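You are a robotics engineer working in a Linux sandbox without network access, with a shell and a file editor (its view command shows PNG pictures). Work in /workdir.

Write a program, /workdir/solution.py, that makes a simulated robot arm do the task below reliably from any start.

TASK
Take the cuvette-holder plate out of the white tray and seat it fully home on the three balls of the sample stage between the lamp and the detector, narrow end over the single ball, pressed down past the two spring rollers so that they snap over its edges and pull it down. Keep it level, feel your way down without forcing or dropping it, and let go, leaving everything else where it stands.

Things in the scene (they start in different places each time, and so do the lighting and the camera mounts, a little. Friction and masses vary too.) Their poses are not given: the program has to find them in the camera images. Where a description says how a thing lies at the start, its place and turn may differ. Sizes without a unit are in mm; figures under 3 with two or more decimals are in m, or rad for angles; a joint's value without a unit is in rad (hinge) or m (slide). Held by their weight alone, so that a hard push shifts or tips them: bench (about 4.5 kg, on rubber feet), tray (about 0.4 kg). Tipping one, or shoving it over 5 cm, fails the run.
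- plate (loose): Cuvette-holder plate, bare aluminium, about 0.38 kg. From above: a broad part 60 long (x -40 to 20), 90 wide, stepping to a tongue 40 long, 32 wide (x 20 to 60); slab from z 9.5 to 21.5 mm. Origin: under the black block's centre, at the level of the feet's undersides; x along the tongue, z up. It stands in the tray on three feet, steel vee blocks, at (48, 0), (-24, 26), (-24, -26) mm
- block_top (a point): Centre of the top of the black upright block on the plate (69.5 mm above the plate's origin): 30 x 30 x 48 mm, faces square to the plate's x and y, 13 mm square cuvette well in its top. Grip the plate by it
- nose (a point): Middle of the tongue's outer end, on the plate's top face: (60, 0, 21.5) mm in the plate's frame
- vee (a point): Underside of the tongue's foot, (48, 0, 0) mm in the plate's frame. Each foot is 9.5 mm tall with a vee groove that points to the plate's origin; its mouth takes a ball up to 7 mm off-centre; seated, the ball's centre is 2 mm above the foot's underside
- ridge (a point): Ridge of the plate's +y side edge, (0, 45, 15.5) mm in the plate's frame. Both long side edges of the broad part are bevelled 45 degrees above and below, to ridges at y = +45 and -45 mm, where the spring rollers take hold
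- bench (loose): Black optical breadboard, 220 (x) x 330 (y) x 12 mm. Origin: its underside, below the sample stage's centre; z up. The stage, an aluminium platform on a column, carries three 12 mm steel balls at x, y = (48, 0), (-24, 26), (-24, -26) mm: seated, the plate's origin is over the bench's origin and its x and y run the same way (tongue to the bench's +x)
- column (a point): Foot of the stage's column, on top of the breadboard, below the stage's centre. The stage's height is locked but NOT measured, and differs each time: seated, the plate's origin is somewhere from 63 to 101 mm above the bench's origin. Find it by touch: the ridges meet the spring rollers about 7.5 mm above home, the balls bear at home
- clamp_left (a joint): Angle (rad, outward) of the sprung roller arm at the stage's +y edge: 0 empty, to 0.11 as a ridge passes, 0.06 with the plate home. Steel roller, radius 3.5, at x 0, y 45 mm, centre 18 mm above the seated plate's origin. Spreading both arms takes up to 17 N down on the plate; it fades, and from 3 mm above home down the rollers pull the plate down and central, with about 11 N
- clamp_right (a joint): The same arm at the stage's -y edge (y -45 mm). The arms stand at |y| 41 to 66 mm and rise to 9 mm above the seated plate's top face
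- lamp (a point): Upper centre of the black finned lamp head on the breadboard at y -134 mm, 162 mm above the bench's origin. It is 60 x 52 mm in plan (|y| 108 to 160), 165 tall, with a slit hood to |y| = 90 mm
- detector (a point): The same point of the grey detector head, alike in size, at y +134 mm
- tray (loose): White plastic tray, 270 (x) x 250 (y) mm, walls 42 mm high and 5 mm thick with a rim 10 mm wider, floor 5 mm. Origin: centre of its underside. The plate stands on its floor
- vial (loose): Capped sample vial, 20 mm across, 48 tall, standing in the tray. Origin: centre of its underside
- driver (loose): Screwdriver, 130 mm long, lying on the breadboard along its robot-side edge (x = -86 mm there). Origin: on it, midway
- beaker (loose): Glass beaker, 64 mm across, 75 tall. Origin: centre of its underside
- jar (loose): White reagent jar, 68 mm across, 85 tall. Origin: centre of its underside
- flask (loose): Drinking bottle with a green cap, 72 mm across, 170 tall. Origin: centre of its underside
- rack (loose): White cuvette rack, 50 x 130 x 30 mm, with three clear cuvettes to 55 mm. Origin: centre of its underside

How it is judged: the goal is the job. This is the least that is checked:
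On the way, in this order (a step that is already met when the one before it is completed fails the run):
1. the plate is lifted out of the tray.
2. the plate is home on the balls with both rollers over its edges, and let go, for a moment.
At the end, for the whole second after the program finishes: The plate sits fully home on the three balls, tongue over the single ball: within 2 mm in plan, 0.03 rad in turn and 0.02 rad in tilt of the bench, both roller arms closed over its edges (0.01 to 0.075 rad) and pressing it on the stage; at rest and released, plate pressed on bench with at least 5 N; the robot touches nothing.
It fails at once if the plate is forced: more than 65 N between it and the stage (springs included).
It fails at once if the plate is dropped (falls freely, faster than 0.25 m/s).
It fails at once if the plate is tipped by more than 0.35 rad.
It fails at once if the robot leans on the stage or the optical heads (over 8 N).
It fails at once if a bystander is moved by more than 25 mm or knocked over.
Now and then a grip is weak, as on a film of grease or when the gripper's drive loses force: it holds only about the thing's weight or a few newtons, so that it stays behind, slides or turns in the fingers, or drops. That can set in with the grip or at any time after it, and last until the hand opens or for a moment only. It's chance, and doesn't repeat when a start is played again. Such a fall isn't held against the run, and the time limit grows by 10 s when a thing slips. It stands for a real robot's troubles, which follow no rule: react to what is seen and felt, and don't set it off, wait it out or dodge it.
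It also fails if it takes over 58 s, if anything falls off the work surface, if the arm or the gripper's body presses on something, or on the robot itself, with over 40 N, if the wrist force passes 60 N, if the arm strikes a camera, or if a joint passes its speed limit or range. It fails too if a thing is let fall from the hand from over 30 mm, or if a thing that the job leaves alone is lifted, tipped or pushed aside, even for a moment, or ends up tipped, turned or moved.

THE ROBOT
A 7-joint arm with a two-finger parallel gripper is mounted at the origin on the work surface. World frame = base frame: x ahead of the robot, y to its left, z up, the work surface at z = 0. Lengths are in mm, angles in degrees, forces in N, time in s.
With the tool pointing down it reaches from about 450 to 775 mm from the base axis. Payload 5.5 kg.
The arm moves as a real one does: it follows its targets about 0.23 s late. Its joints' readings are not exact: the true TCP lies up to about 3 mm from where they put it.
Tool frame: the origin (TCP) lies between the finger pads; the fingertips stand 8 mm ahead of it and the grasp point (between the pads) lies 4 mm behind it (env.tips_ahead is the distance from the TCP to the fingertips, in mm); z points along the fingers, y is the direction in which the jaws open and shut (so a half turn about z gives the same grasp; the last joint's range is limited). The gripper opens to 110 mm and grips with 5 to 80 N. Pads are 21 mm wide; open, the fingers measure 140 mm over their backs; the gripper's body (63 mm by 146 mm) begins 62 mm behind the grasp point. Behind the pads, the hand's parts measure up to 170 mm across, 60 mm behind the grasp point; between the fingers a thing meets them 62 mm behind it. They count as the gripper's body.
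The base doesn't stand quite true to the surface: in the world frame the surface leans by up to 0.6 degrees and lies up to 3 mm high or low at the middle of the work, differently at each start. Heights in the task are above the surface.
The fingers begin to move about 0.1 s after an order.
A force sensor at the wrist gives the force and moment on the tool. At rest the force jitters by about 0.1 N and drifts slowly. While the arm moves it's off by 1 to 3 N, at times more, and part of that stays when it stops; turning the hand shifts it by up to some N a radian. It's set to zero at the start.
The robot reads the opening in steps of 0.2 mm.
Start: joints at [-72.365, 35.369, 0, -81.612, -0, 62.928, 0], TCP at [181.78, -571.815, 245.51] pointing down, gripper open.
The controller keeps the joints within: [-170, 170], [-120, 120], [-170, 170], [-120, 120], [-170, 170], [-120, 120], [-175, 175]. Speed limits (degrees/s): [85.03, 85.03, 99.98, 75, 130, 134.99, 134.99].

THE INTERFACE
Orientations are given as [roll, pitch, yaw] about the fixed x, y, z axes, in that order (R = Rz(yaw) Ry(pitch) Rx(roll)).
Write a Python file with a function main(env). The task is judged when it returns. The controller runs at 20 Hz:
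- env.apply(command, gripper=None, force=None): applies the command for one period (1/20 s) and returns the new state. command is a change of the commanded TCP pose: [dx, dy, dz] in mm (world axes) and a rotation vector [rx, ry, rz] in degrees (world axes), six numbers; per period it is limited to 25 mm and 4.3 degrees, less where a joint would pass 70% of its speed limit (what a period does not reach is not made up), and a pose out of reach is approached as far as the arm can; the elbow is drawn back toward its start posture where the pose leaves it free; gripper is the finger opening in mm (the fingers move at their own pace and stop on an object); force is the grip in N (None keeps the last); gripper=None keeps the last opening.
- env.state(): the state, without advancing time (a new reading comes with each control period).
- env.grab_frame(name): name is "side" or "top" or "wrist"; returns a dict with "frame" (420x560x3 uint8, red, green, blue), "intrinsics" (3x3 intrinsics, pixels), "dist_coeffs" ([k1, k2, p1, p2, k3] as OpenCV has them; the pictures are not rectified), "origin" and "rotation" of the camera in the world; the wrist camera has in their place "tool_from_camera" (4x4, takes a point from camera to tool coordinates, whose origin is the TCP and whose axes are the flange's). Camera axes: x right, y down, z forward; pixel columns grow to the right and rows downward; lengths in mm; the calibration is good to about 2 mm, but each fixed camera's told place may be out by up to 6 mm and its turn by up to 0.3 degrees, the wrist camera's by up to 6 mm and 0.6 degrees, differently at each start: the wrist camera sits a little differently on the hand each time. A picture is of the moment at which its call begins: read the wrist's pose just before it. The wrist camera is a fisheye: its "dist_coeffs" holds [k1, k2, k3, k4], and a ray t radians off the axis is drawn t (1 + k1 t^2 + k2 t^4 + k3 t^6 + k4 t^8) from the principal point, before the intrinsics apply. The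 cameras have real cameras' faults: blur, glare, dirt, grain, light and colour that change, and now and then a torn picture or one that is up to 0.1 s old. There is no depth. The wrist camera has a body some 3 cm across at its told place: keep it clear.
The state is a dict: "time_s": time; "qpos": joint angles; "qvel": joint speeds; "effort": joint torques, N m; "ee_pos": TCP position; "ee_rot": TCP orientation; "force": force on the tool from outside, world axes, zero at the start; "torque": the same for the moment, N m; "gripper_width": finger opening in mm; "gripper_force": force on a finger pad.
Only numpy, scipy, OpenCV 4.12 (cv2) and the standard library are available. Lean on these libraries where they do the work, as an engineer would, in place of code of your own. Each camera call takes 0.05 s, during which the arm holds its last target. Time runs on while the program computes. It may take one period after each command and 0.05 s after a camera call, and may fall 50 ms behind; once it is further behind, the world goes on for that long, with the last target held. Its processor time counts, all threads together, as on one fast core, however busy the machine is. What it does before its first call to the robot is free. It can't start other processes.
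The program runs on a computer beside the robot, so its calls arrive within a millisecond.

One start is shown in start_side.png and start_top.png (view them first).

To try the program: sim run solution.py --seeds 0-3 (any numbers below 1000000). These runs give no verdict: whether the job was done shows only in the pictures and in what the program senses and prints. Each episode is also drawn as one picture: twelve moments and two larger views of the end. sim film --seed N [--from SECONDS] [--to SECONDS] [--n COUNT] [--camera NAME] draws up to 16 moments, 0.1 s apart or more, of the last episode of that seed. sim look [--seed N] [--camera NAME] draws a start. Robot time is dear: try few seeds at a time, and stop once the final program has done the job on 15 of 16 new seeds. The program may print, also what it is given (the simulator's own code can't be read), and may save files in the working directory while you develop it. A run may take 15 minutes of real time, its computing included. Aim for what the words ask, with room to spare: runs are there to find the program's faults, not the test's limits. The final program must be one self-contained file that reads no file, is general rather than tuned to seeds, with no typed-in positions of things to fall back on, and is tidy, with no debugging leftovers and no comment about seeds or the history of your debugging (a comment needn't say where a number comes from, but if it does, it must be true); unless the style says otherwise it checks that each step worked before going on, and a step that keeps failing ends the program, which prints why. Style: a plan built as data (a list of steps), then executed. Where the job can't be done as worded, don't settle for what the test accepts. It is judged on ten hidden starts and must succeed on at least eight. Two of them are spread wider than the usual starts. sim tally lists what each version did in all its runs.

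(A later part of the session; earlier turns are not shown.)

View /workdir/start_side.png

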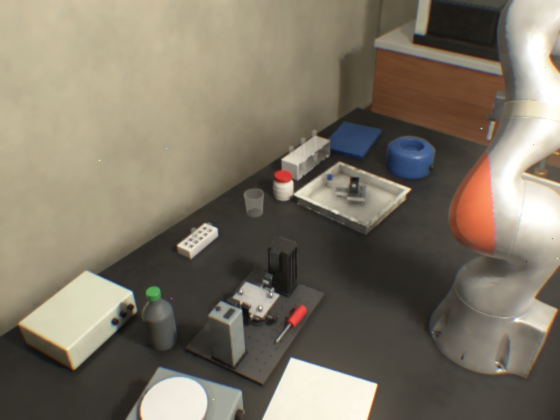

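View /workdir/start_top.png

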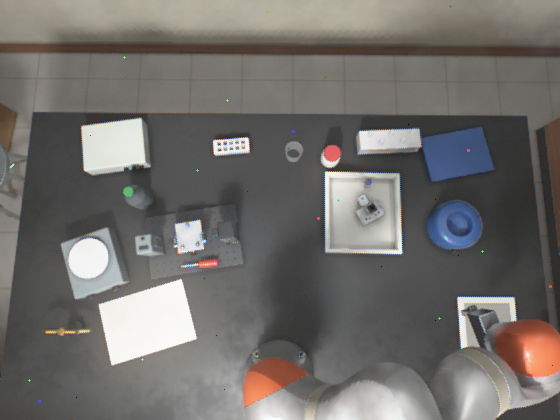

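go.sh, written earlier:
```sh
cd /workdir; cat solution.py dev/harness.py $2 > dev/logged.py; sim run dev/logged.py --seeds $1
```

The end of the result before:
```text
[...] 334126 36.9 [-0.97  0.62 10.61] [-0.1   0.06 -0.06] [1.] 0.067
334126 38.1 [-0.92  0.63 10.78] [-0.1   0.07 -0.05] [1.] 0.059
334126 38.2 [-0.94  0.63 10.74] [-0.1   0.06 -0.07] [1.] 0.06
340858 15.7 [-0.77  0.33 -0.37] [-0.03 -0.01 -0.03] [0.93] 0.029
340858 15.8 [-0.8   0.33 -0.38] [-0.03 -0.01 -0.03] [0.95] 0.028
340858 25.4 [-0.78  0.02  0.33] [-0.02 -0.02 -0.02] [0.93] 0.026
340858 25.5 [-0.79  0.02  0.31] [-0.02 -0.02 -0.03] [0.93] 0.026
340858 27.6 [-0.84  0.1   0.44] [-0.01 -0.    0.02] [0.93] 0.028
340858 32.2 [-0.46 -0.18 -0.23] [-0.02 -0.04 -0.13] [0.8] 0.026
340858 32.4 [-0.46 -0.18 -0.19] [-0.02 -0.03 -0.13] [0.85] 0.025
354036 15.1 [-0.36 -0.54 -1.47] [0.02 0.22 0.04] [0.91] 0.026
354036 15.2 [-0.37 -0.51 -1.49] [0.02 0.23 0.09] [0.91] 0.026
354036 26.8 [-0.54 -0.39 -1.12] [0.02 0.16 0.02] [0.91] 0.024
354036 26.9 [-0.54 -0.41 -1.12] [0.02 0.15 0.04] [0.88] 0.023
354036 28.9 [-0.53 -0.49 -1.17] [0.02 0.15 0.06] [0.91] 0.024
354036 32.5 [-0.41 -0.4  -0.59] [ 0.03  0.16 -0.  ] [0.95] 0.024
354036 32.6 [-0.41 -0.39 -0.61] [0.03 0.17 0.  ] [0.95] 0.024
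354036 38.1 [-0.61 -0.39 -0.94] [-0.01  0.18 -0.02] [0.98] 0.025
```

```bash
cd /workdir; bash dev/go.sh 12-19 > data/o1.txt; grep -E "^seed.*(ran|stop)|peaks|failed|Giving|Trace|Error|scan|pressed|firm|seated|The plate|^    plate \[" data/o1.txt | cut -c1-190; grep held data/o1.txt | grep -oE "\[[0-9.]+\]" | sort | head -5
```

```text
seed 12: ran (29.33 s, 0.33 s of it while the program computed)
  peaks (forces smoothed over 0.04 s; joint_speed as a share of its limit): {'wrist_N': 12.11, 'joint_speed': 0.52}
    stage scan [ 532.5 -163.5  101.5] -8 0.88
    plate scan 0.59 [521.86 307.94   5.92] -12 0.4 [1.]
    plate [521.94 306.65   5.26] [-0.63 -0.19  1.75  0.17] [0.98 0.89] stage [ 530.89 -163.94  102.24] [1. 1. 1.] [-2.65  1.3   0.29  0.15  0.68 -0.09] 180
    pressed True 10.0 1.8 13.8 -8.8 [-2.24  0.49 10.33] [-0.05  0.  ]
    seated [-0.41 -0.46 -0.54 -0.55 -0.02  0.06  0.1 ] [0.94]
    The plate is home on the stage and released.
seed 13: ran (30.93 s, 0.43 s of it while the program computed)
  peaks (forces smoothed over 0.04 s; joint_speed as a share of its limit): {'wrist_N': 11.68, 'joint_speed': 0.54}
    stage scan [ 544.  -178.    75.5] -6 0.88
    plate scan 0.59 [497.39 213.87   7.21] -60 0.1 [1.]
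    plate [497.47 213.81   5.77] [-0.06  0.26  1.5   0.16] [0.98 0.9 ] stage [ 547.68 -174.86   74.83] [1. 1. 1.] [-3.62 -0.56  0.18  0.06 -0.09 -0.14] 180
    pressed True 10.1 2.0 13.6 -8.6 [-3.34  2.03  9.98] [-0.21  0.05]
    seated [-0.26 -0.06  0.96 -0.68  0.12 -0.    0.23] [0.88]
    The plate is home on the stage and released.
seed 14: ran (28.73 s, 0.28 s of it while the program computed)
  peaks (forces smoothed over 0.04 s; joint_speed as a share of its limit): {'wrist_N': 9.71, 'joint_speed': 0.53}
    stage scan [ 561.5 -157.    69. ] 8 0.87
    plate scan 0.65 [619.17 211.8    3.35] 48 0.4 [0.98]
    plate [619.32 211.68   4.16] [-0.57  0.35  1.73  0.22] [0.96 0.91] stage [ 564.97 -157.56   68.12] [1. 1. 1.] [-3.52 -4.25 -2.05 -0.14  0.4   0.16] 180
    pressed True 9.6 1.6 13.7 -5.2 [-3.55  0.87  9.4 ] [-0.25  0.04]
    seated [-0.35 -0.06  1.28 -0.58  0.27 -0.07  0.25] [0.91]
    The plate is home on the stage and released.
seed 15: ran (32.18 s, 0.23 s of it while the program computed)
  peaks (forces smoothed over 0.04 s; joint_speed as a share of its limit): {'wrist_N': 9.88, 'joint_speed': 0.52}
    stage scan [512.5 340.5  69. ] -12 0.85
    plate scan 0.71 [ 486.29 -349.05    1.18] 12 0.3 [0.94]
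    plate [ 485.93 -348.66    2.27] [ 0.38  0.09 -1.05  0.2 ] [0.98 0.93] stage [511.31 334.6   72.43] [1. 1. 1.] [ 3.97 -0.84 -1.92  0.16  0.16 -0.08] 180
    pressed True 11.5 2.5 12.5 -2.2 [ 3.14 -3.68  8.39] [ 0.8  -0.74]
    seated [ 1.05 -0.57  1.43 -0.56 -0.44  0.04  0.27] [0.61]
    The plate is home on the stage and released.
seed 16: ran (31.88 s, 0.38 s of it while the program computed)
  peaks (forces smoothed over 0.04 s; joint_speed as a share of its limit): {'wrist_N': 9.25, 'joint_speed': 0.58}
    stage scan [ 420.  -103.5  101.5] -4 0.86
    plate scan 0.69 [612.66 245.36   8.22] -176 0.4 [0.95]
    plate [612.88 245.31   6.61] [-0.06 -0.06  1.14  0.13] [0.96 0.92] stage [ 423.62 -105.52  101.48] [1. 1. 1.] [ 0.09 -4.28 -0.53  0.11 -0.01 -0.05] -90
    pressed True 7.5 -0.4 13.6 -4.3 [-2.46 -3.34 10.25] [-0.09 -0.64]
    seated [-0.23 -0.4  -0.15  0.18  0.04  0.07  0.08] [0.78]
    The plate is home on the stage and released.
seed 17: ran (32.77 s, 0.23 s of it while the program computed)
  peaks (forces smoothed over 0.04 s; joint_speed as a share of its limit): {'wrist_N': 11.81, 'joint_speed': 0.46}
    stage scan [504.  219.5  75.5] -4 0.87
    plate scan 0.76 [ 397.69 -237.02    5.97] -112 0.4 [0.98]
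    plate [ 397.48 -236.73    4.69] [ 0.13  0.59 -0.2   0.07] [0.99 0.93] stage [503.13 221.64  77.13] [1. 1. 1.] [-0.45  3.18  1.09  0.23 -0.05  0.02] 180
    pressed True 9.5 1.2 13.5 -7.8 [-2.06  0.48 10.59] [-0.06  0.02]
    seated [ 0.06  0.35  0.05  0.02 -0.62 -0.06  0.04] [0.81]
    The plate is home on the stage and released.
seed 18: ran (31.8 s, 0.15 s of it while the program computed)
  peaks (forces smoothed over 0.04 s; joint_speed as a share of its limit): {'wrist_N': 10.99, 'joint_speed': 0.49}
    stage scan [ 477. -267.   69.] -10 0.85
    plate scan 0.55 [464.46 226.79   8.27] 96 0.4 [0.99]
    plate [465.14 226.25   6.97] [-0.73  0.38  1.09  0.3 ] [1.   0.84] stage [ 482.32 -269.14   67.89] [1. 1. 1.] [-2.11 -5.21 -0.66 -0.01  0.18 -0.44] 180
    pressed True 9.6 1.3 13.9 -5.5 [-4.03 -1.35  9.68] [-0.33 -0.16]
    seated [-0.23 -0.23  1.43 -0.17 -0.15  0.    0.28] [0.86]
    The plate is home on the stage and released.
seed 19: ran (32.82 s, 0.17 s of it while the program computed)
  peaks (forces smoothed over 0.04 s; joint_speed as a share of its limit): {'wrist_N': 10.22, 'joint_speed': 0.49}
    stage scan [ 557.5 -207.5   88.5] -10 0.87
    plate scan 0.65 [461.85 233.35   3.39] 128 0.0 [0.91]
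    plate [461.97 232.14   3.38] [-0.75 -0.06  1.34  0.2 ] [0.92 0.91] stage [ 557.57 -211.29   93.07] [1. 1. 1.] [ 1.13 -2.37 -1.28 -0.15  0.44 -0.87] 180
    pressed True 8.7 0.2 13.9 -5.7 [-4.65 -1.45  8.82] [-0.47 -0.21]
    seated [-0.54 -0.47 -1.02 -0.28 -0.28 -0.02  0.15] [0.87]
    The plate is home on the stage and released.
[0.82]
[0.82]
[0.82]
[0.83]
[0.84]
```

View /workdir/pics/film_47_15.png

```bash
cd /workdir; grep drawn data/o1.txt | sed -n 4p; cp solution.py dev/solution_dbg.py; grep -v '#DBG' dev/solution_dbg.py > solution.py; awk 'length>120{print FILENAME": "FNR}' solution.py; python3 -m pyflakes solution.py 2>&1 | head; sed -n '1,42p;325,800p' solution.py
```

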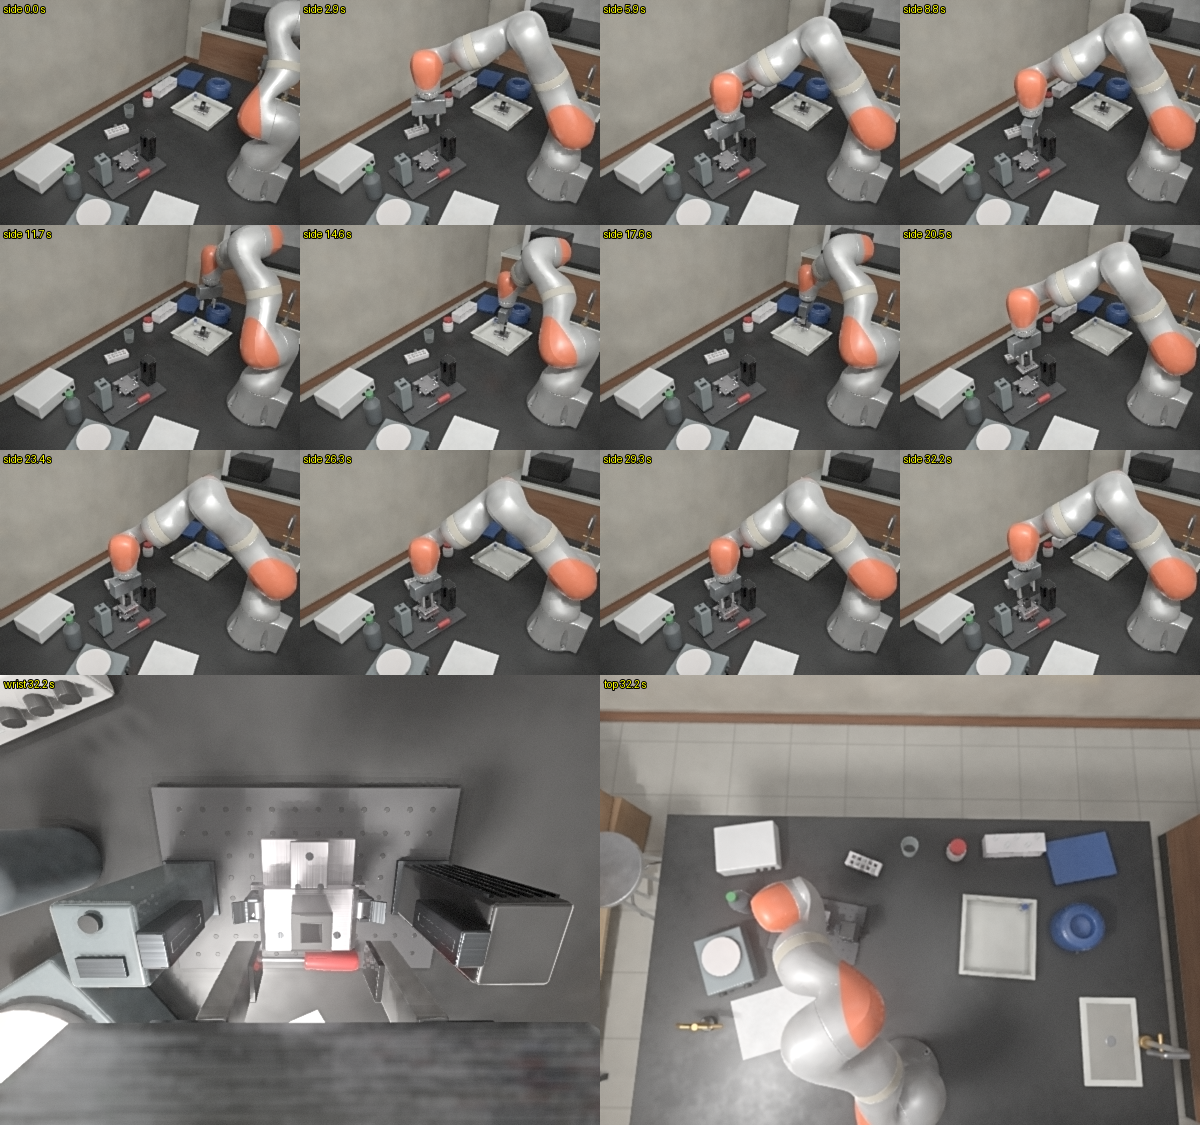

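```text
seed 15 drawn, picture: /workdir/pics/film_47_15.png
solution.py: 348
solution.py: 437
solution.py: 575
"""Move the cuvette-holder plate from the tray onto the sample stage and press it home.

The fixed cameras find the tray and the stage roughly. The wrist camera measures the
stage and the plate from several sides, which also calibrates its own mount. The last
millimetres are done by touch. PLAN, at the bottom, lists the steps.

Lengths are in mm, angles in degrees, forces in N and times in s.
"""
from collections import Counter
from dataclasses import dataclass, field
from functools import lru_cache
from itertools import cycle, product
from typing import Callable

import cv2
import numpy as np
from scipy import fft
from scipy.ndimage import map_coordinates
from scipy.optimize import least_squares
from scipy.spatial.transform import Rotation

cv2.setNumThreads(1)

PERIOD = 0.05
UP = np.array([0.0, 0.0, 1.0])

# The parts
SLAB_TOP, BLOCK_TOP, BLOCK_WIDTH = 21.5, 69.5, 30.0
TRAY_FLOOR, BOARD_TOP = 5.0, 12.0
HEAD_BOX = np.array([(-30, 90, 0), (30, 160, 165)])     # the detector with its hood; the lamp mirrors it
ROLLER_CONTACT = 7.5            # height above home at which the ridges meet the rollers

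# How they are handled
GRIP_HEIGHT = 41.0              # TCP above the plate's origin: the tips clear the slab by more than the camera's error
GRIP_FORCE = 70.0
APPROACH_OPENING, RELEASE_OPENING = 60.0, 44.0
TRAVEL_HEIGHT = 235.0           # TCP height at which a held plate clears the lamp, the detector and the bottle
HOVER = 24.0                    # height above home at which the plate is still clear of the roller arms
SEAT_FORCE = 8.0                # push from the stage at which the plate counts as borne by the balls
FIRM_FORCE = 18.0               # more than the rollers can resist with
BUMP_FORCE = 30.0               # force at the wrist at which any move is given up
CLEAR = 0.45                    # share of a thing's edges that a picture must show to be believed
    for span in spans:
        matches = [(k, view, *thing.match_edges(view, mount.pose, span))
                   for k, thing in enumerate(things) for view in thing.views]

        def misses(values):
            camera = nudge(values[-6:]) if calibrate else mount.pose
            result = []
            for k, view, points, found, normals, _ in matches:
                change = values[7 * k:7 * k + 7]
                pixels = project(view.matrix(camera) @ things[k].placed(view, change), points)
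                result.append(np.sum((pixels - found) * normals, axis=1) + change[6])
            return result

        def residuals(values):
            miss, scale = np.concatenate(misses(values)), span / 3
            return np.concatenate([np.sign(miss) * scale * np.sqrt(np.log1p((miss / scale) ** 2)), values / doubts])

        start = np.concatenate([thing.change for thing in things] + [mount.change] * calibrate)
        values = least_squares(residuals, start, x_scale=doubts, ftol=1e-3, max_nfev=8).x
        for k, thing in enumerate(things):
            thing.change = values[7 * k:7 * k + 7]
        if calibrate:
            mount.change = values[-6:]
    shares = [(match[0], np.sum(np.abs(miss) < 1.2) / max(match[-1], 20)) for match, miss in zip(matches, misses(values))]
    for k, thing in enumerate(things):
        thing.support = [share for owner, share in shares if owner == k]


# ---------------------------------------------------------------- the arm

class Arm:
    """Smooth moves of the downward-pointing hand, and its senses."""
    SPEEDS = np.array([45, 260, 280, 30, 30, 76])       # per second, of the coordinates below
    WRIST_RANGE = 155

    def __init__(self, env):
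        self.env = env
        self.state = env.state()
        self.start = self.target = self.hand

    @property
    def hand(self):
        return pose(self.state["ee_pos"], self.state["ee_rot"])

    @property
    def force(self):
        return np.array(self.state["force"])

    @staticmethod
    def coordinates(hand):
        """Bearing, radius, height, roll, pitch and the hand's twist against the arm, which the last joint makes."""
        roll, pitch, yaw = Rotation.from_matrix(hand[:3, :3]).as_euler("xyz", degrees=True)
        x, y, z = hand[:3, 3]
        bearing = bearing_of((x, y))
        return np.array([bearing, np.hypot(x, y), z, wrap(roll - 180), pitch, wrap(yaw - 180 - bearing)])

    @staticmethod
    def from_coordinates(values):
        bearing, radius, z, roll, pitch, twist = values
        return pose([radius * np.cos(np.radians(bearing)), radius * np.sin(np.radians(bearing)), z],
                    [roll + 180, pitch, twist + 180 + bearing])

    @classmethod
    def can_twist_to(cls, hand):
        return abs(cls.coordinates(hand)[5]) <= cls.WRIST_RANGE

    @classmethod
    def within_reach(cls, hand):
        """The nearest pose, along the radius, at which the elbow is neither folded up nor stretched out."""
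        values = cls.coordinates(hand)
        wrist_over_shoulder = values[2] - 85
        values[1] = np.clip(values[1], *np.sqrt(np.array([425, 770]) ** 2 - wrist_over_shoulder ** 2))
        return cls.from_coordinates(values)

    def send(self, target, **gripper):
        turn = Rotation.from_matrix(target[:3, :3] @ self.target[:3, :3].T).as_rotvec(degrees=True)
        self.state = self.env.apply(np.concatenate([target[:3, 3] - self.target[:3, 3], turn]), **gripper)
        self.target = target

    def command(self, target, **gripper):
        """Aim at the target for one period. If the hand bumps into something, ease off and fail."""
        self.send(target, **gripper)
        push = np.linalg.norm(self.force)
        if push > BUMP_FORCE:
            eased = pose(1.5 * self.force / push) @ self.hand
            for _ in range(8):
                self.send(eased)
            raise StepFailed("the hand bumped into something")

    def wait(self, seconds, **gripper):
        for _ in range(round(seconds / PERIOD)):
            self.command(self.target, **gripper)

    def glide(self, goal, pace=1.0, watch=None):
        """Sweep around the base to the goal, calling `watch` every period."""
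        start, end = self.coordinates(self.target), self.coordinates(goal)
        spans = np.abs(end - start)
        spans[5] = max(spans[5], abs(end[5] + end[0] - start[5] - start[0]))
        if spans.max() < 0.01:
            return
        cruise = int(np.ceil(np.max(spans / (pace * self.SPEEDS)) / PERIOD))
        speed = np.convolve(np.ones(cruise), np.hanning(11))[1:-1]
        for share in np.cumsum(speed) / speed.sum():
            self.command(self.from_coordinates(start + share * (end - start)))
            if watch:
                watch()

    def settle(self):
        previous = self.hand
        for _ in range(20):
            self.wait(PERIOD)
            step = np.linalg.inv(previous) @ self.hand
            if np.linalg.norm(step[:3, 3]) < 0.2 and abs(yaw_of(step)) < 0.05 and np.abs(self.state["qvel"]).max() < 1.5:
                return
            previous = self.hand

    def move(self, goal, pace=1.0, watch=None):
        """Glide to the goal, come to rest and make up whatever the controller's limits held back."""
        for _ in range(3):
            self.glide(goal, pace, watch)
            self.settle()
            miss = np.linalg.inv(goal) @ self.hand
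            if np.linalg.norm(miss[:3, 3]) < 1.5 and abs(yaw_of(miss)) < 0.5:
                return
            self.wait(0.2)
            self.target = self.hand
        raise StepFailed(f"the arm cannot reach {goal[:3, 3].round()}")

    def set_fingers(self, opening):
        """Open or close the fingers and wait until they stop."""
        self.wait(0.2, gripper=opening, force=GRIP_FORCE)
        for _ in range(30):
            before = self.state["gripper_width"]
            self.wait(0.1)
            if abs(self.state["gripper_width"] - before) < 0.3:
                return

    def mean_force(self, periods=4):
        readings = []
        for _ in range(periods):
            self.wait(PERIOD)
            readings.append(self.force)
        return np.mean(readings, axis=0)

    def look(self, camera="wrist", burst=3):
        self.state = self.env.state()
        shots = [self.env.grab_frame(camera) for _ in range(burst)]
        return View(shots, self.hand, self.state["gripper_width"]) if camera == "wrist" else View(shots)


# ---------------------------------------------------------------- the steps

def viewpoint(point, z, yaw, back):
    """A hand pose whose camera looks at the point, the TCP standing `back` mm short of it."""
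    return Arm.within_reach(pose([*point[:2], z], [180, 0, yaw + 180]) @ pose([back, 0, 0]))


def grip_on_plate(turn):
    """The hand's pose in the plate's frame. With no turn the camera is over the tongue."""
    return pose([0, 0, GRIP_HEIGHT], [180, 0, 180 + turn])


# In the tool frame: the underside of the gripper's body, the fingertips and the camera's body.
HAND_OUTLINE = np.array([*product((-32, 0, 32), range(-85, 86, 17), [-64]),
                         *product((-11, 11), (-45, 45), [8]),
                         *product((-95, -60), (-5, 30), [-110])], float)
# In the plate's frame: how it may have slid between the pads, or slid and turned (for jaws along
# its y or its x), or come to lean after a fall.
SLIDES = pose_grid((0, 0, 0), xs=(-2, 0, 2), ys=(-2, 0, 2), zs=range(-38, 19))
TURNS = {"y": pose_grid((0, 0, 45), xs=range(-6, 7, 2), zs=range(-36, 17, 2), pitches=range(-18, 19, 3)),
         "x": pose_grid((0, 0, 45), ys=range(-6, 7, 2), zs=range(-36, 17, 2), rolls=range(-18, 19, 3))}
LEANS = np.concatenate([pose_grid((0, 0, z), xs=(-2, 0, 2), ys=(-2, 0, 2), rolls=range(-21, 22, 3),
                                  pitches=range(-21, 22, 3)) for z in (SLAB_TOP, BLOCK_TOP)])


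class Job:
    """What is known about the scene, and the steps that act on it."""

    def __init__(self, env):
        self.arm = Arm(env)
        self.mount = Mount()
        self.camera_sets = cycle([("top",), ("top", "side"), ("side",)])
        self.rough_stage = None
        self.search_point = None    # where to look for the plate
        self.disturbed = False      # whether the plate may have left its place on the tray's floor
        self.stage = None           # its pose is that of the seated plate
        self.plate = None           # where it last stood
        self.grip = None            # the hand in the plate's frame, as planned
        self.held = None            # the plate in the tool frame as last seen, or None once it has fallen out
        self.empty_force = None

    # Finding things

    def survey(self):
        """Find the tray and the stage roughly. Each new attempt relies on other cameras."""
        cameras = next(self.camera_sets)
        views = [self.arm.look(name) for name in cameras]
        centre, reach = (560, 0), (240, 520)        # the part of the table that the arm can work on
        tray, tray_score = scan(views, None, TRAY, centre, reach, 6, np.arange(-45, 46, 5), [0])
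        self.rough_stage, stage_score = scan(views, None, PLATFORM[::2], centre, reach, 5, np.arange(-42, 43, 6),
                                             [68, 82, 96], DETECTOR)
        if tray_score < 0.6 or stage_score < 0.5:
            raise StepFailed(f"the tray and the stage are not both clear in the {' and '.join(cameras)} view")
        self.search_point = tray[:3, 3]

    def leave_view(self):
        """Swing back to where the arm started, out of the fixed cameras' way."""
        self.arm.glide(at_height(self.arm.target, self.arm.start[2, 3]))
        self.arm.move(self.arm.start)

    def measure_stage(self):
        """Look at the stage from several sides until three views agree."""
        arm, rough = self.arm, self.rough_stage
        arm.wait(PERIOD, gripper=APPROACH_OPENING)
        self.stage = None
        for turn, z in ((-30, 265), (0, 200), (35, 200), (60, 240), (-60, 240)):
            known = rough if self.stage is None else self.stage.pose
            arm.move(viewpoint(known[:3, 3], z, yaw_of(known) + turn, 35))
            view = arm.look()
            if self.stage is None:
                found, score = scan([view], self.mount.pose, PLATFORM_CLEAR_OF_ARMS, rough[:3, 3], 40, 1.5,
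                                    yaw_of(rough) + np.arange(-14, 15, 2), np.arange(56, 109, 6.5))
                if score < 0.45:
                    continue
                self.stage = Thing(PLATFORM_CLEAR_OF_ARMS, found, (10, 10, 10, 0.4, 0.4, 5), [])
            self.stage.views.append(view)
            fit([self.stage], self.mount, calibrate=True, spans=(9, 4, 2))
            clear_views = self.stage.keep_clear_views()
            if clear_views == 0:
                self.stage = None
            if clear_views == 3:
                return
        if self.stage is None or len(self.stage.views) < 2:
            raise StepFailed("the wrist camera gets no clear view of the stage")

    def spot_plate(self):
        """Search around the search point from above, from other sides if need be."""
        arm, point = self.arm, self.search_point
        heights = [TRAY_FLOOR]
        if self.disturbed:
            heights += [BOARD_TOP + 10, self.stage.pose[2, 3] + ROLLER_CONTACT / 2]
        arm.glide(at_height(arm.target, max(arm.target[2, 3], TRAVEL_HEIGHT - 25)))
        twist = np.clip(Arm.coordinates(arm.target)[5], -90, 90) if self.disturbed else 0
        for turn, z in ((0, TRAVEL_HEIGHT), (60, 280), (-60, 280)):
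            arm.move(viewpoint(point, z, bearing_of(point) + twist + turn, 15))
            view = arm.look()
            found, score = scan([view], self.mount.pose, PLATE, point, z / 2, 1.5, np.arange(0, 360, 4), heights)
            doubt = (10, 10, 4, 0.5, 0.5, 5)
            if self.disturbed:
                leaning = found @ LEANS[best_match(view, self.mount.pose, PLATE, found @ LEANS)]
                found, doubt = (leaning, (10, 10, 15, 5, 5, 5)) if tilt_of(leaning) > 4 else (found, (10, 10, 15, 1, 1, 5))
            self.plate = Thing(PLATE, found, doubt, [view], occluder=BLOCK_BOX)
            fit([self.plate], self.mount, spans=(4, 2))
            if score > 0.25 and self.plate.keep_clear_views():
                return
        raise StepFailed("the plate is not in sight, or not upright")

    def choose_grip(self):
        """Take the first grip that the wrist can turn to at both ends and that keeps the hand off the heads."""
        to_bench = np.linalg.inv(at_height(self.stage.pose, 0))
        for grip in map(grip_on_plate, (0, 90, -90, 180)):
            hand = self.plate.pose @ grip
            outline = transform(to_bench @ hand, HAND_OUTLINE)
            outline[:, 1] = np.abs(outline[:, 1])
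            hits_head = np.all((outline > HEAD_BOX[0] - 5) & (outline < HEAD_BOX[1] + 5), axis=1).any()
            if Arm.can_twist_to(hand) and Arm.can_twist_to(self.stage.pose @ grip) and not hits_head:
                return grip
        raise StepFailed("the hand cannot get at the plate where it lies")

    def find_plate(self):
        """Spot the plate, choose a grip and measure the plate again from just above that grip."""
        arm = self.arm
        self.spot_plate()
        self.grip = self.choose_grip()
        above = self.plate.pose @ pose([0, 0, 68]) @ self.grip
        if self.disturbed:
            arm.glide(at_height(above, max(above[2, 3], TRAVEL_HEIGHT - 25)))
        arm.move(above)
        self.plate.views.append(arm.look())
        fit([self.plate], self.mount, spans=(9, 4))
        fit([self.stage, self.plate], self.mount, calibrate=True, spans=(4, 2))
        if self.plate.support[-1] < CLEAR:
            raise StepFailed("the close view of the plate does not agree with the first")

    # Holding the plate

    def fingers_on_block(self):
        return abs(self.arm.state["gripper_width"] - BLOCK_WIDTH) < 2.5

    def watch_fingers(self):
        """Fail if the plate is gone, first making sure that the closed fingers do not come down on it."""
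        arm = self.arm
        if not self.fingers_on_block():
            self.search_point, self.held = arm.hand[:3, 3], None
            arm.send(at_height(arm.target, min(arm.hand[2, 3] + 10, arm.target[2, 3] + 20)), gripper=APPROACH_OPENING)
            raise StepFailed("the plate has left the fingers")

    def watch_grip(self):
        self.watch_fingers()
        if self.arm.state["gripper_force"] < 0.8 * GRIP_FORCE:
            raise StepFailed("the grip has gone weak")

    def lower_plate(self, goal, support):
        """Go down to the goal, slowly once the fingers could meet the plate if it fell on the support."""
        arm = self.arm
        goal = at_height(goal, min(goal[2, 3], arm.target[2, 3]))
        clear = max(goal[2, 3], support[2, 3] + ROLLER_CONTACT + BLOCK_TOP + arm.env.tips_ahead + 8)
        if arm.target[2, 3] > clear:
            arm.glide(at_height(goal, clear), pace=0.7, watch=self.watch_fingers)
        arm.move(goal, pace=0.15, watch=self.watch_fingers)

    def fit_held(self, view):
        """The plate in the hand, by the simplest explanation that fits: unmoved, slid, or slid and turned."""
        planned, best = np.linalg.inv(self.grip), None
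        jaws = "y" if abs(planned[1, 1]) > 0.5 else "x"
        for guesses, tilt in ((self.held[None], 0.3), (planned @ SLIDES, 0.5), (planned @ TURNS[jaws], 1.5)):
            guess = guesses[best_match(view, self.mount.pose, PLATE, view.hand @ guesses)]
            held = Thing(PLATE, guess, (1.5, 1.5, 3, tilt, tilt, 0.3), [view], in_hand=True, occluder=BLOCK_BOX)
            fit([held], self.mount, spans=(4, 2))
            if best is None or held.support[0] > best.support[0] + 0.1:
                best = held
            if best.support[0] > 0.75:
                break
        return best

    def look_at_held(self, burst):
        """Measure the plate in the hand. Returns how far the block has moved since it was last seen, in mm."""
        for _ in range(3):
            view = self.arm.look(burst=burst)
            self.watch_fingers()
            held = self.fit_held(view)
            if held.keep_clear_views():
                ends = np.array([(0, 0, 0), (0, 0, BLOCK_TOP)])
                moved = np.linalg.norm(transform(held.pose, ends) - transform(self.held, ends), axis=1).max()
                self.held = held.pose
                return moved
        raise StepFailed("the plate cannot be made out in the hand")

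    def check_firm_hold(self):
        self.watch_grip()
        if self.look_at_held(burst=1) > 4:
            raise StepFailed("the plate is slipping in the fingers")

    def grip_plate(self):
        arm = self.arm
        arm.move(self.plate.pose @ self.grip, pace=0.3)
        self.empty_force = arm.mean_force(2)
        self.held = np.linalg.inv(self.grip)
        self.search_point, self.disturbed = self.plate.pose[:3, 3], True
        arm.set_fingers(0)
        if not self.fingers_on_block():
            raise StepFailed("the fingers did not close on the block")
        self.watch_grip()
        self.look_at_held(burst=3)

    def lift_plate(self):
        """Lift a little to see that the plate comes along, then up to travel height."""
        arm = self.arm
        arm.glide(raised(arm.target, 15), pace=0.3, watch=self.watch_grip)
        arm.wait(0.2)
        weight = (self.empty_force - arm.mean_force(3))[2]
        self.check_firm_hold()
        if weight < 1.5:
            raise StepFailed("the plate's weight is not on the hand")
        arm.glide(at_height(arm.target, TRAVEL_HEIGHT), watch=self.watch_grip)
        self.check_firm_hold()

    def hand_at_home(self):
        return self.stage.pose @ np.linalg.inv(self.held)

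    def carry_plate(self):
        self.arm.glide(at_height(self.stage.pose @ self.grip, TRAVEL_HEIGHT), watch=self.watch_fingers)
        self.search_point = self.stage.pose[:3, 3]
        self.look_at_held(burst=1)

    def line_up(self):
        """Hover level over the balls, allowing for how the plate sits in the hand."""
        self.watch_fingers()
        for _ in range(3):
            self.lower_plate(raised(self.hand_at_home(), HOVER), self.stage.pose)
            if self.look_at_held(burst=3) < 2.5:
                return
        raise StepFailed("the plate keeps moving in the fingers")

    def press_home(self):
        """Go down by touch: onto the rollers, over their hump of force, through their pull, until the balls bear.

        The hand gives way to sideways forces, so that the rollers and the vees centre the plate. If the
        block slides in the fingers, the fingertips come down on the slab and push on that instead.
        """
        arm, expected = self.arm, self.hand_at_home()[2, 3]
        tare = arm.mean_force()
        tips_over_slab = transform(self.held, SLAB_TOP * UP)[2] - arm.env.tips_ahead
        lowest, deadline = expected - tips_over_slab - 12, arm.state["time_s"] + 25

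        def push():
            return arm.force[2] - tare[2]

        def height():
            return arm.hand[2, 3] - expected

        def sink(speed):
            sideways = (arm.force - tare)[:2]
            self.watch_fingers()
            if np.linalg.norm(sideways) > 20:
                raise StepFailed("the plate jams sideways")
            if arm.hand[2, 3] < lowest or arm.state["time_s"] > deadline:
                raise StepFailed("the rollers and the balls were not felt")
            give = 0.12 * (sideways - np.clip(sideways, -1.5, 1.5))
            arm.command(pose(PERIOD * np.append(give, -speed)) @ arm.target)

        def bear_down(force):
            """Hold the force until the plate has stopped going down."""
            heights = []
            while len(heights) < 10 or heights[-10] - heights[-1] > 0.25:
                sink(np.clip(0.15 * (force + 1 - push()), -2, 2.5))
                heights = heights + [height()] if push() > force - 1 else []

        while push() < 2.5:
            sink(8 if height() > ROLLER_CONTACT + 6 else 4)
        contact, peak, snapped = height(), 0.0, False
        while not snapped and push() < FIRM_FORCE:
            sink(4)
            peak = max(peak, push())
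            snapped = peak > 6 and push() < peak / 2 and contact - height() > 2.5
        trough = push()
        while snapped and push() < trough + 1.5:
            trough = min(trough, push())
            sink(2.5)
        if not snapped:
            arm.command(raised(arm.hand, 0.5))
        bear_down(SEAT_FORCE)
        slid = self.look_at_held(burst=3) > 3
        if slid or not snapped or contact - height() < ROLLER_CONTACT - 2.5:
            bear_down(FIRM_FORCE)       # it did not feel as it should: push past any roller, and believe the camera
            self.look_at_held(burst=3)
            short = arm.hand[2, 3] - self.hand_at_home()[2, 3]
            if short > 4.5:
                raise StepFailed(f"the plate stops {short:.0f} mm short of home")

    def let_go(self):
        arm = self.arm
        arm.set_fingers(RELEASE_OPENING)
        if arm.state["gripper_width"] < RELEASE_OPENING - 3:
            raise StepFailed("the fingers did not open")
        arm.move(at_height(arm.target, self.stage.pose[2, 3] + GRIP_HEIGHT + 68), pace=0.6)

    def check_seat(self):
        """See that the released plate lies level and square on the stage."""
        arm = self.arm
        arm.wait(PERIOD, gripper=APPROACH_OPENING)
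        for turn in (0, 30):
            if turn:
                arm.move(at_height(arm.target, TRAVEL_HEIGHT) @ pose(rpy=[0, 0, turn]))
            seated = Thing(PLATE, self.stage.pose, (3, 3, 5, 3, 3, 3), [arm.look()], occluder=BLOCK_BOX)
            fit([seated], self.mount)
            if seated.keep_clear_views() and np.all(np.abs(seated.change[:6]) < (3, 3, 4.5, 2.5, 2.5, 2)):
                return
        raise StepFailed("the plate does not look seated")

    # Getting back to a safe state after a failed step

    def open_and_rise(self):
        self.arm.set_fingers(APPROACH_OPENING)
        self.arm.glide(raised(self.arm.target, max(0, min(60, TRAVEL_HEIGHT - self.arm.target[2, 3]))))

    def stand_plate(self):
        """Stand the held plate where it was picked up, feeling for the last millimetres."""
        arm, place = self.arm, self.plate.pose
        if np.linalg.norm(place[:2, 3] - arm.target[:2, 3]) > 25:
            arm.glide(at_height(arm.target, TRAVEL_HEIGHT), watch=self.watch_fingers)
            arm.glide(at_height(place @ self.grip, TRAVEL_HEIGHT), watch=self.watch_fingers)
        self.look_at_held(burst=1)
        standing = place @ np.linalg.inv(self.held)
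        self.lower_plate(raised(standing, 7), place)
        tare = arm.mean_force(2)
```

```bash
cd /workdir; python3 - <<'E'
s=open('solution.py').read()
def rep(a,b):
    global s
    assert s.count(a)==1,(s.count(a),a); s=s.replace(a,b)
rep('''    shares = [(match[0], np.sum(np.abs(miss) < 1.2) / max(match[-1], 20)) for match, miss in zip(matches, misses(values))]
''','''    shares = [(owner, np.sum(np.abs(miss) < 1.2) / max(tried, 20))
              for (owner, *_, tried), miss in zip(matches, misses(values))]
''')
rep('''    def settle(self):
        previous = self.hand
        for _ in range(20):
            self.wait(PERIOD)
            step = np.linalg.inv(previous) @ self.hand
            if np.linalg.norm(step[:3, 3]) < 0.2 and abs(yaw_of(step)) < 0.05 and np.abs(self.state["qvel"]).max() < 1.5:
                return
            previous = self.hand
''','''    def settle(self, watch=None):
        for _ in range(20):
            before = self.hand
            self.wait(PERIOD)
            if watch:
                watch()
            step = np.linalg.inv(before) @ self.hand
            hand_still = np.linalg.norm(step[:3, 3]) < 0.2 and abs(yaw_of(step)) < 0.05
            if hand_still and np.abs(self.state["qvel"]).max() < 1.5:
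                return
''')
rep("            self.settle()\n","            self.settle(watch)\n")
rep('''                found, doubt = (leaning, (10, 10, 15, 5, 5, 5)) if tilt_of(leaning) > 4 else (found, (10, 10, 15, 1, 1, 5))
''','''                found, lean = (leaning, 5) if tilt_of(leaning) > 4 else (found, 1)
                doubt = (10, 10, 15, lean, lean, 5)
''')
rep("HOVER = 24.0 ","CLOSE_LOOK = 68.0               # height above the grip from which the plate is measured\nHOVER = 24.0 ")
rep("pose([0, 0, 68]) @ self.grip","pose([0, 0, CLOSE_LOOK]) @ self.grip")
rep("GRIP_HEIGHT + 68","GRIP_HEIGHT + CLOSE_LOOK")
rep('''        """Measure the plate in the hand. Returns how far the block has moved since it was last seen, in mm."""
''','''        """Measure the plate in the hand. Returns how far the block has moved since it was last seen, in mm.

        If the pictures are unreadable, the last measurement stands for as long as the grip feels firm.
        """
''')
rep('''        raise StepFailed("the plate cannot be made out in the hand")
''','''        self.watch_grip()
        return 0.0
''')
rep('''                raise StepFailed(f"the plate stops {short:.0f} mm short of home")
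''','''                raise StepFailed(f"the plate stops {short:.0f} mm short of home")
        print(f"         the balls bear {push():.0f} N, {contact - height():.1f} mm below the first touch")
''')
rep('''            if seated.keep_clear_views() and np.all(np.abs(seated.change[:6]) < (3, 3, 4.5, 2.5, 2.5, 2)):
                return
''','''            if seated.keep_clear_views() and np.all(np.abs(seated.change[:6]) < (3, 3, 4.5, 2.5, 2.5, 2)):
                print(f"         seen {np.hypot(*seated.change[:2]):.1f} mm and {abs(seated.change[5]):.1f} degrees "
                      "from the stage's measured place")
                return
''')
rep("        self.empty_force = None\n","        self.empty_force = None     # the wrist's reading just before the grip\n")
open('solution.py','w').write(s)
E
awk 'length>120{print FNR}' solution.py; tail -75 solution.py
sim run solution.py --seeds 1000-1007 > data/f1.txt; grep -E "^seed.*(ran|stop)|peaks|failed|Giving|Trace|Error|balls|seen|The plate" data/f1.txt | sed 's/(forces.*limit)//'
```

```text
            arm.command(raised(arm.target, -5 * PERIOD))
            self.watch_fingers()
        self.search_point = place[:3, 3]

    def put_back(self):
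        """Free the hand, putting the plate down first if it is still held."""
        try:
            if self.held is not None:
                self.stand_plate()
        except StepFailed:
            if self.held is not None:       # never open the hand on a plate that hangs in it
                raise
        self.open_and_rise()

    def back_off(self):
        """Take the plate up off the stage again."""
        if self.held is not None:
            self.arm.send(self.arm.hand)
            self.arm.glide(raised(self.hand_at_home(), HOVER), pace=0.2)


# ---------------------------------------------------------------- the plan

@dataclass(frozen=True)
class Step:
    name: str
    run: Callable               # does the step and raises StepFailed unless its check passes
    back_to: str                # the step to go on from after a failure ...
    recover: Callable = None    # ... once this has been done
    tries: int = 3


PLAN = [
    Step("survey", Job.survey, back_to="survey", tries=6),
    Step("measure stage", Job.measure_stage, back_to="survey", recover=Job.leave_view, tries=2),
    Step("find plate", Job.find_plate, back_to="find plate"),
    Step("grip", Job.grip_plate, back_to="find plate", recover=Job.open_and_rise),
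    Step("lift", Job.lift_plate, back_to="find plate", recover=Job.put_back, tries=4),
    Step("carry", Job.carry_plate, back_to="find plate", recover=Job.put_back),
    Step("line up", Job.line_up, back_to="find plate", recover=Job.put_back),
    Step("press home", Job.press_home, back_to="line up", recover=Job.back_off),
    Step("let go", Job.let_go, back_to="let go"),
    Step("check seat", Job.check_seat, back_to="find plate", tries=2),
]


def execute(plan, job):
    """Run the steps in order. Returns whether all of them passed."""
    names, failures, index = [step.name for step in plan], Counter(), 0
    while index < len(plan):
        step = plan[index]
        print(f"{job.arm.state['time_s']:5.1f} s  {step.name}")
        try:
            step.run(job)
            index += 1
        except StepFailed as reason:
            failures[step.name] += 1
            print(f"{job.arm.state['time_s']:5.1f} s  {step.name} failed: {reason}")
            try:
                if step.recover:
                    step.recover(job)
            except StepFailed as trouble:
                print(f"Giving up: could not recover because {trouble}.")
                return False
            if failures[step.name] == step.tries:
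                print(f"Giving up: '{step.name}' failed {step.tries} times, last because {reason}.")
                return False
            index = names.index(step.back_to)
    return True


def main(env):
    job = Job(env)
    if execute(PLAN, job):
        print("The plate is home on the stage and released.")
seed 1000: ran (30.27 s, 0.07 s of it while the program computed)
  peaks : {'wrist_N': 10.99, 'joint_speed': 0.54}
             the balls bear 10 N, 8.5 mm below the first touch
             seen 0.6 mm and 0.0 degrees from the stage's measured place
    The plate is home on the stage and released.
seed 1001: ran (29.62 s, 0.12 s of it while the program computed)
  peaks : {'wrist_N': 12.23, 'joint_speed': 0.47}
             the balls bear 10 N, 8.2 mm below the first touch
             seen 0.4 mm and 0.0 degrees from the stage's measured place
    The plate is home on the stage and released.
seed 1002: ran (29.62 s, 0.07 s of it while the program computed)
  peaks : {'wrist_N': 12.52, 'joint_speed': 0.51}
             the balls bear 10 N, 8.4 mm below the first touch
             seen 0.6 mm and 0.1 degrees from the stage's measured place
    The plate is home on the stage and released.
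seed 1003: ran (30.12 s, 0.07 s of it while the program computed)
  peaks : {'wrist_N': 11.36, 'joint_speed': 0.46}
             the balls bear 10 N, 8.3 mm below the first touch
             seen 0.2 mm and 0.1 degrees from the stage's measured place
    The plate is home on the stage and released.
seed 1004: ran (29.84 s, 0.14 s of it while the program computed)
  peaks : {'wrist_N': 13.35, 'joint_speed': 0.47}
             the balls bear 10 N, 8.2 mm below the first touch
             seen 0.5 mm and 0.0 degrees from the stage's measured place
    The plate is home on the stage and released.
seed 1005: ran (30.98 s, 0.13 s of it while the program computed)
  peaks : {'wrist_N': 9.84, 'joint_speed': 0.53}
             the balls bear 9 N, 8.8 mm below the first touch
             seen 0.7 mm and 0.0 degrees from the stage's measured place
    The plate is home on the stage and released.
seed 1006: ran (32.73 s, 0.13 s of it while the program computed)
  peaks : {'wrist_N': 10.8, 'joint_speed': 0.54}
             the balls bear 9 N, 8.4 mm below the first touch
             seen 0.4 mm and 0.0 degrees from the stage's measured place
    The plate is home on the stage and released.
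seed 1007: ran (32.3 s, 0.2 s of it while the program computed)
  peaks : {'wrist_N': 12.79, 'joint_speed': 0.49}
             the balls bear 10 N, 8.1 mm below the first touch
             seen 0.3 mm and 0.2 degrees from the stage's measured place
    The plate is home on the stage and released.
```

```bash
cd /workdir; sim run solution.py --seeds 1008-1015 > data/f2.txt; grep -E "^seed.*(ran|stop)|peaks|failed|Giving|Trace|Error|balls|seen|The plate" data/f2.txt | sed 's/(forces.*limit)//'; sim tally; python3 - <<'E'
import cv2,numpy as np,re
ps=re.findall(r'picture: (\S+)',open('data/f1.txt').read()+open('data/f2.txt').read())
ims=[cv2.imread(p)[745:1045,110:490] for p in ps]
for i,p in zip(ims,ps): cv2.putText(i,p[-8:-4],(5,20),0,.7,(0,255,255),2)
cv2.imwrite('dev/m.png',np.vstack([np.hstack(ims[r:r+4]) for r in range(0,16,4)]))
E
```

View /workdir/dev/m.png

```text
seed 1008: ran (33.8 s, 0.2 s of it while the program computed)
  peaks : {'wrist_N': 10.47, 'joint_speed': 0.51}
             the balls bear 10 N, 8.9 mm below the first touch
             seen 1.3 mm and 0.1 degrees from the stage's measured place
    The plate is home on the stage and released.
seed 1009: ran (32.95 s, 0.15 s of it while the program computed)
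  peaks : {'wrist_N': 12.02, 'joint_speed': 0.55}
             the balls bear 11 N, 8.5 mm below the first touch
             seen 0.6 mm and 0.1 degrees from the stage's measured place
    The plate is home on the stage and released.
seed 1010: ran (41.03 s, 0.58 s of it while the program computed)
  peaks : {'wrist_N': 10.8, 'joint_speed': 0.53}
     15.6 s  lift failed: the grip has gone weak
             the balls bear 10 N, 8.4 mm below the first touch
             seen 1.1 mm and 0.1 degrees from the stage's measured place
    The plate is home on the stage and released.
seed 1011: ran (45.14 s, 0.44 s of it while the program computed)
  peaks : {'wrist_N': 10.38, 'joint_speed': 0.54}
     16.6 s  lift failed: the grip has gone weak
             the balls bear 9 N, 7.9 mm below the first touch
             seen 0.4 mm and 0.1 degrees from the stage's measured place
    The plate is home on the stage and released.
seed 1012: ran (33.73 s, 0.23 s of it while the program computed)
  peaks : {'wrist_N': 10.23, 'joint_speed': 0.53}
             the balls bear 8 N, 8.2 mm below the first touch
             seen 0.6 mm and 0.1 degrees from the stage's measured place
    The plate is home on the stage and released.
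seed 1013: ran (33.44 s, 0.19 s of it while the program computed)
  peaks : {'wrist_N': 11.97, 'joint_speed': 0.48}
             the balls bear 10 N, 8.3 mm below the first touch
             seen 0.3 mm and 0.0 degrees from the stage's measured place
    The plate is home on the stage and released.
seed 1014: ran (31.57 s, 0.07 s of it while the program computed)
  peaks : {'wrist_N': 9.81, 'joint_speed': 0.55}
             the balls bear 10 N, 8.0 mm below the first touch
             seen 0.5 mm and 0.0 degrees from the stage's measured place
    The plate is home on the stage and released.
seed 1015: ran (32.23 s, 0.13 s of it while the program computed)
  peaks : {'wrist_N': 10.64, 'joint_speed': 0.54}
             the balls bear 8 N, 8.3 mm below the first touch
             seen 0.5 mm and 0.1 degrees from the stage's measured place
    The plate is home on the stage and released.
version 1, dev/probe0.py: 1 runs, on seeds 0; peak wrist force 0 N, highest fall 0 mm, largest shift of a thing to be left alone 0 mm
version 2, dev/probe1.py: 1 runs, on seeds 0; peak wrist force 2 N, highest fall 0 mm, largest shift of a thing to be left alone 0 mm
version 3, dev/probe2.py: 20 runs, on seeds 0-19; peak wrist force 0 N, highest fall 0 mm, largest shift of a thing to be left alone 0 mm
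version 4, dev/logged.py: 1 runs, on seeds 0; peak wrist force 17 N, highest fall 0 mm, largest shift of a thing to be left alone 0 mm
version 5, dev/logged.py: 4 runs, on seeds 1-4; peak wrist force 55 N, highest fall 0 mm, largest shift of a thing to be left alone 0 mm
version 6, dev/logged.py: 4 runs, on seeds 4,6,9,11; peak wrist force 11 N, highest fall 0 mm, largest shift of a thing to be left alone 0 mm
version 7, dev/logged.py: 4 runs, on seeds 0-1,3,11; peak wrist force 70 N, highest fall 108 mm, largest shift of a thing to be left alone 11 mm
version 8, dev/logged.py: 4 runs, on seeds 0,3-4,11; peak wrist force 19 N, highest fall 42 mm, largest shift of a thing to be left alone 0 mm
version 9, dev/logged.py: 8 runs, on seeds 12-19; peak wrist force 12 N, highest fall 0 mm, largest shift of a thing to be left alone 0 mm
version 10, solution.py as it stands: 16 runs, on seeds 1000-1015; peak wrist force 13 N, highest fall 0 mm, largest shift of a thing to be left alone 0 mm
```

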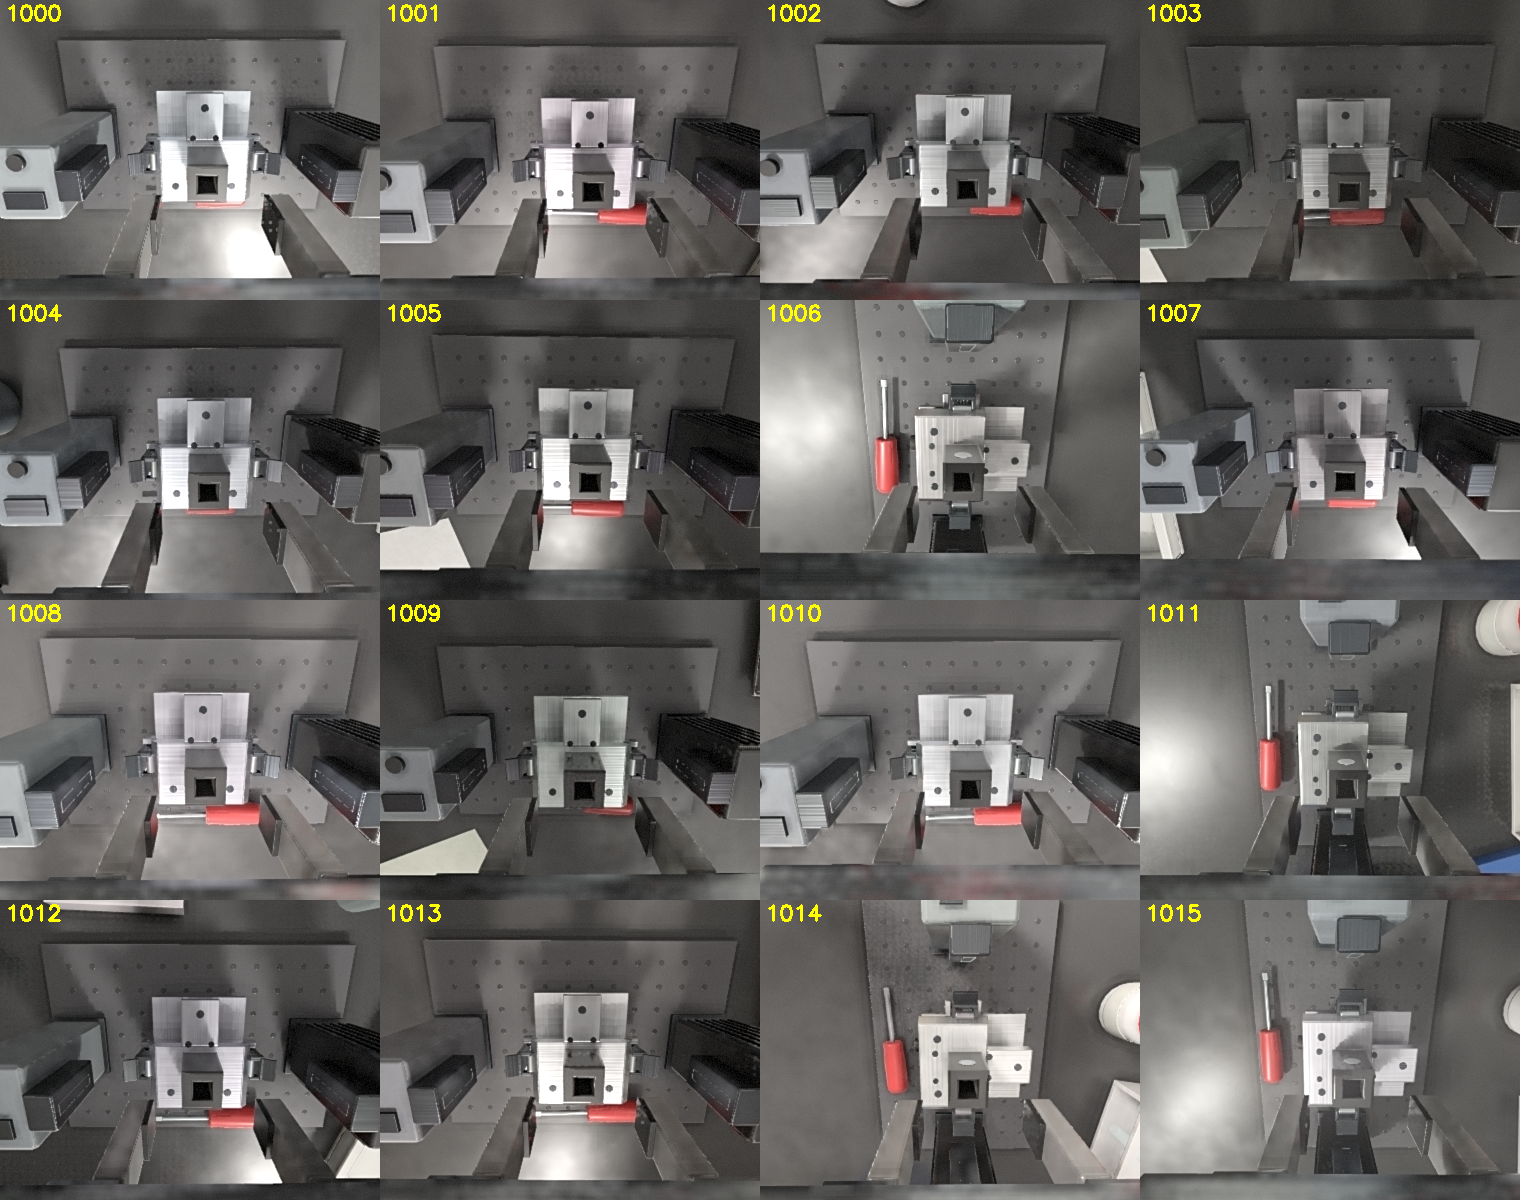

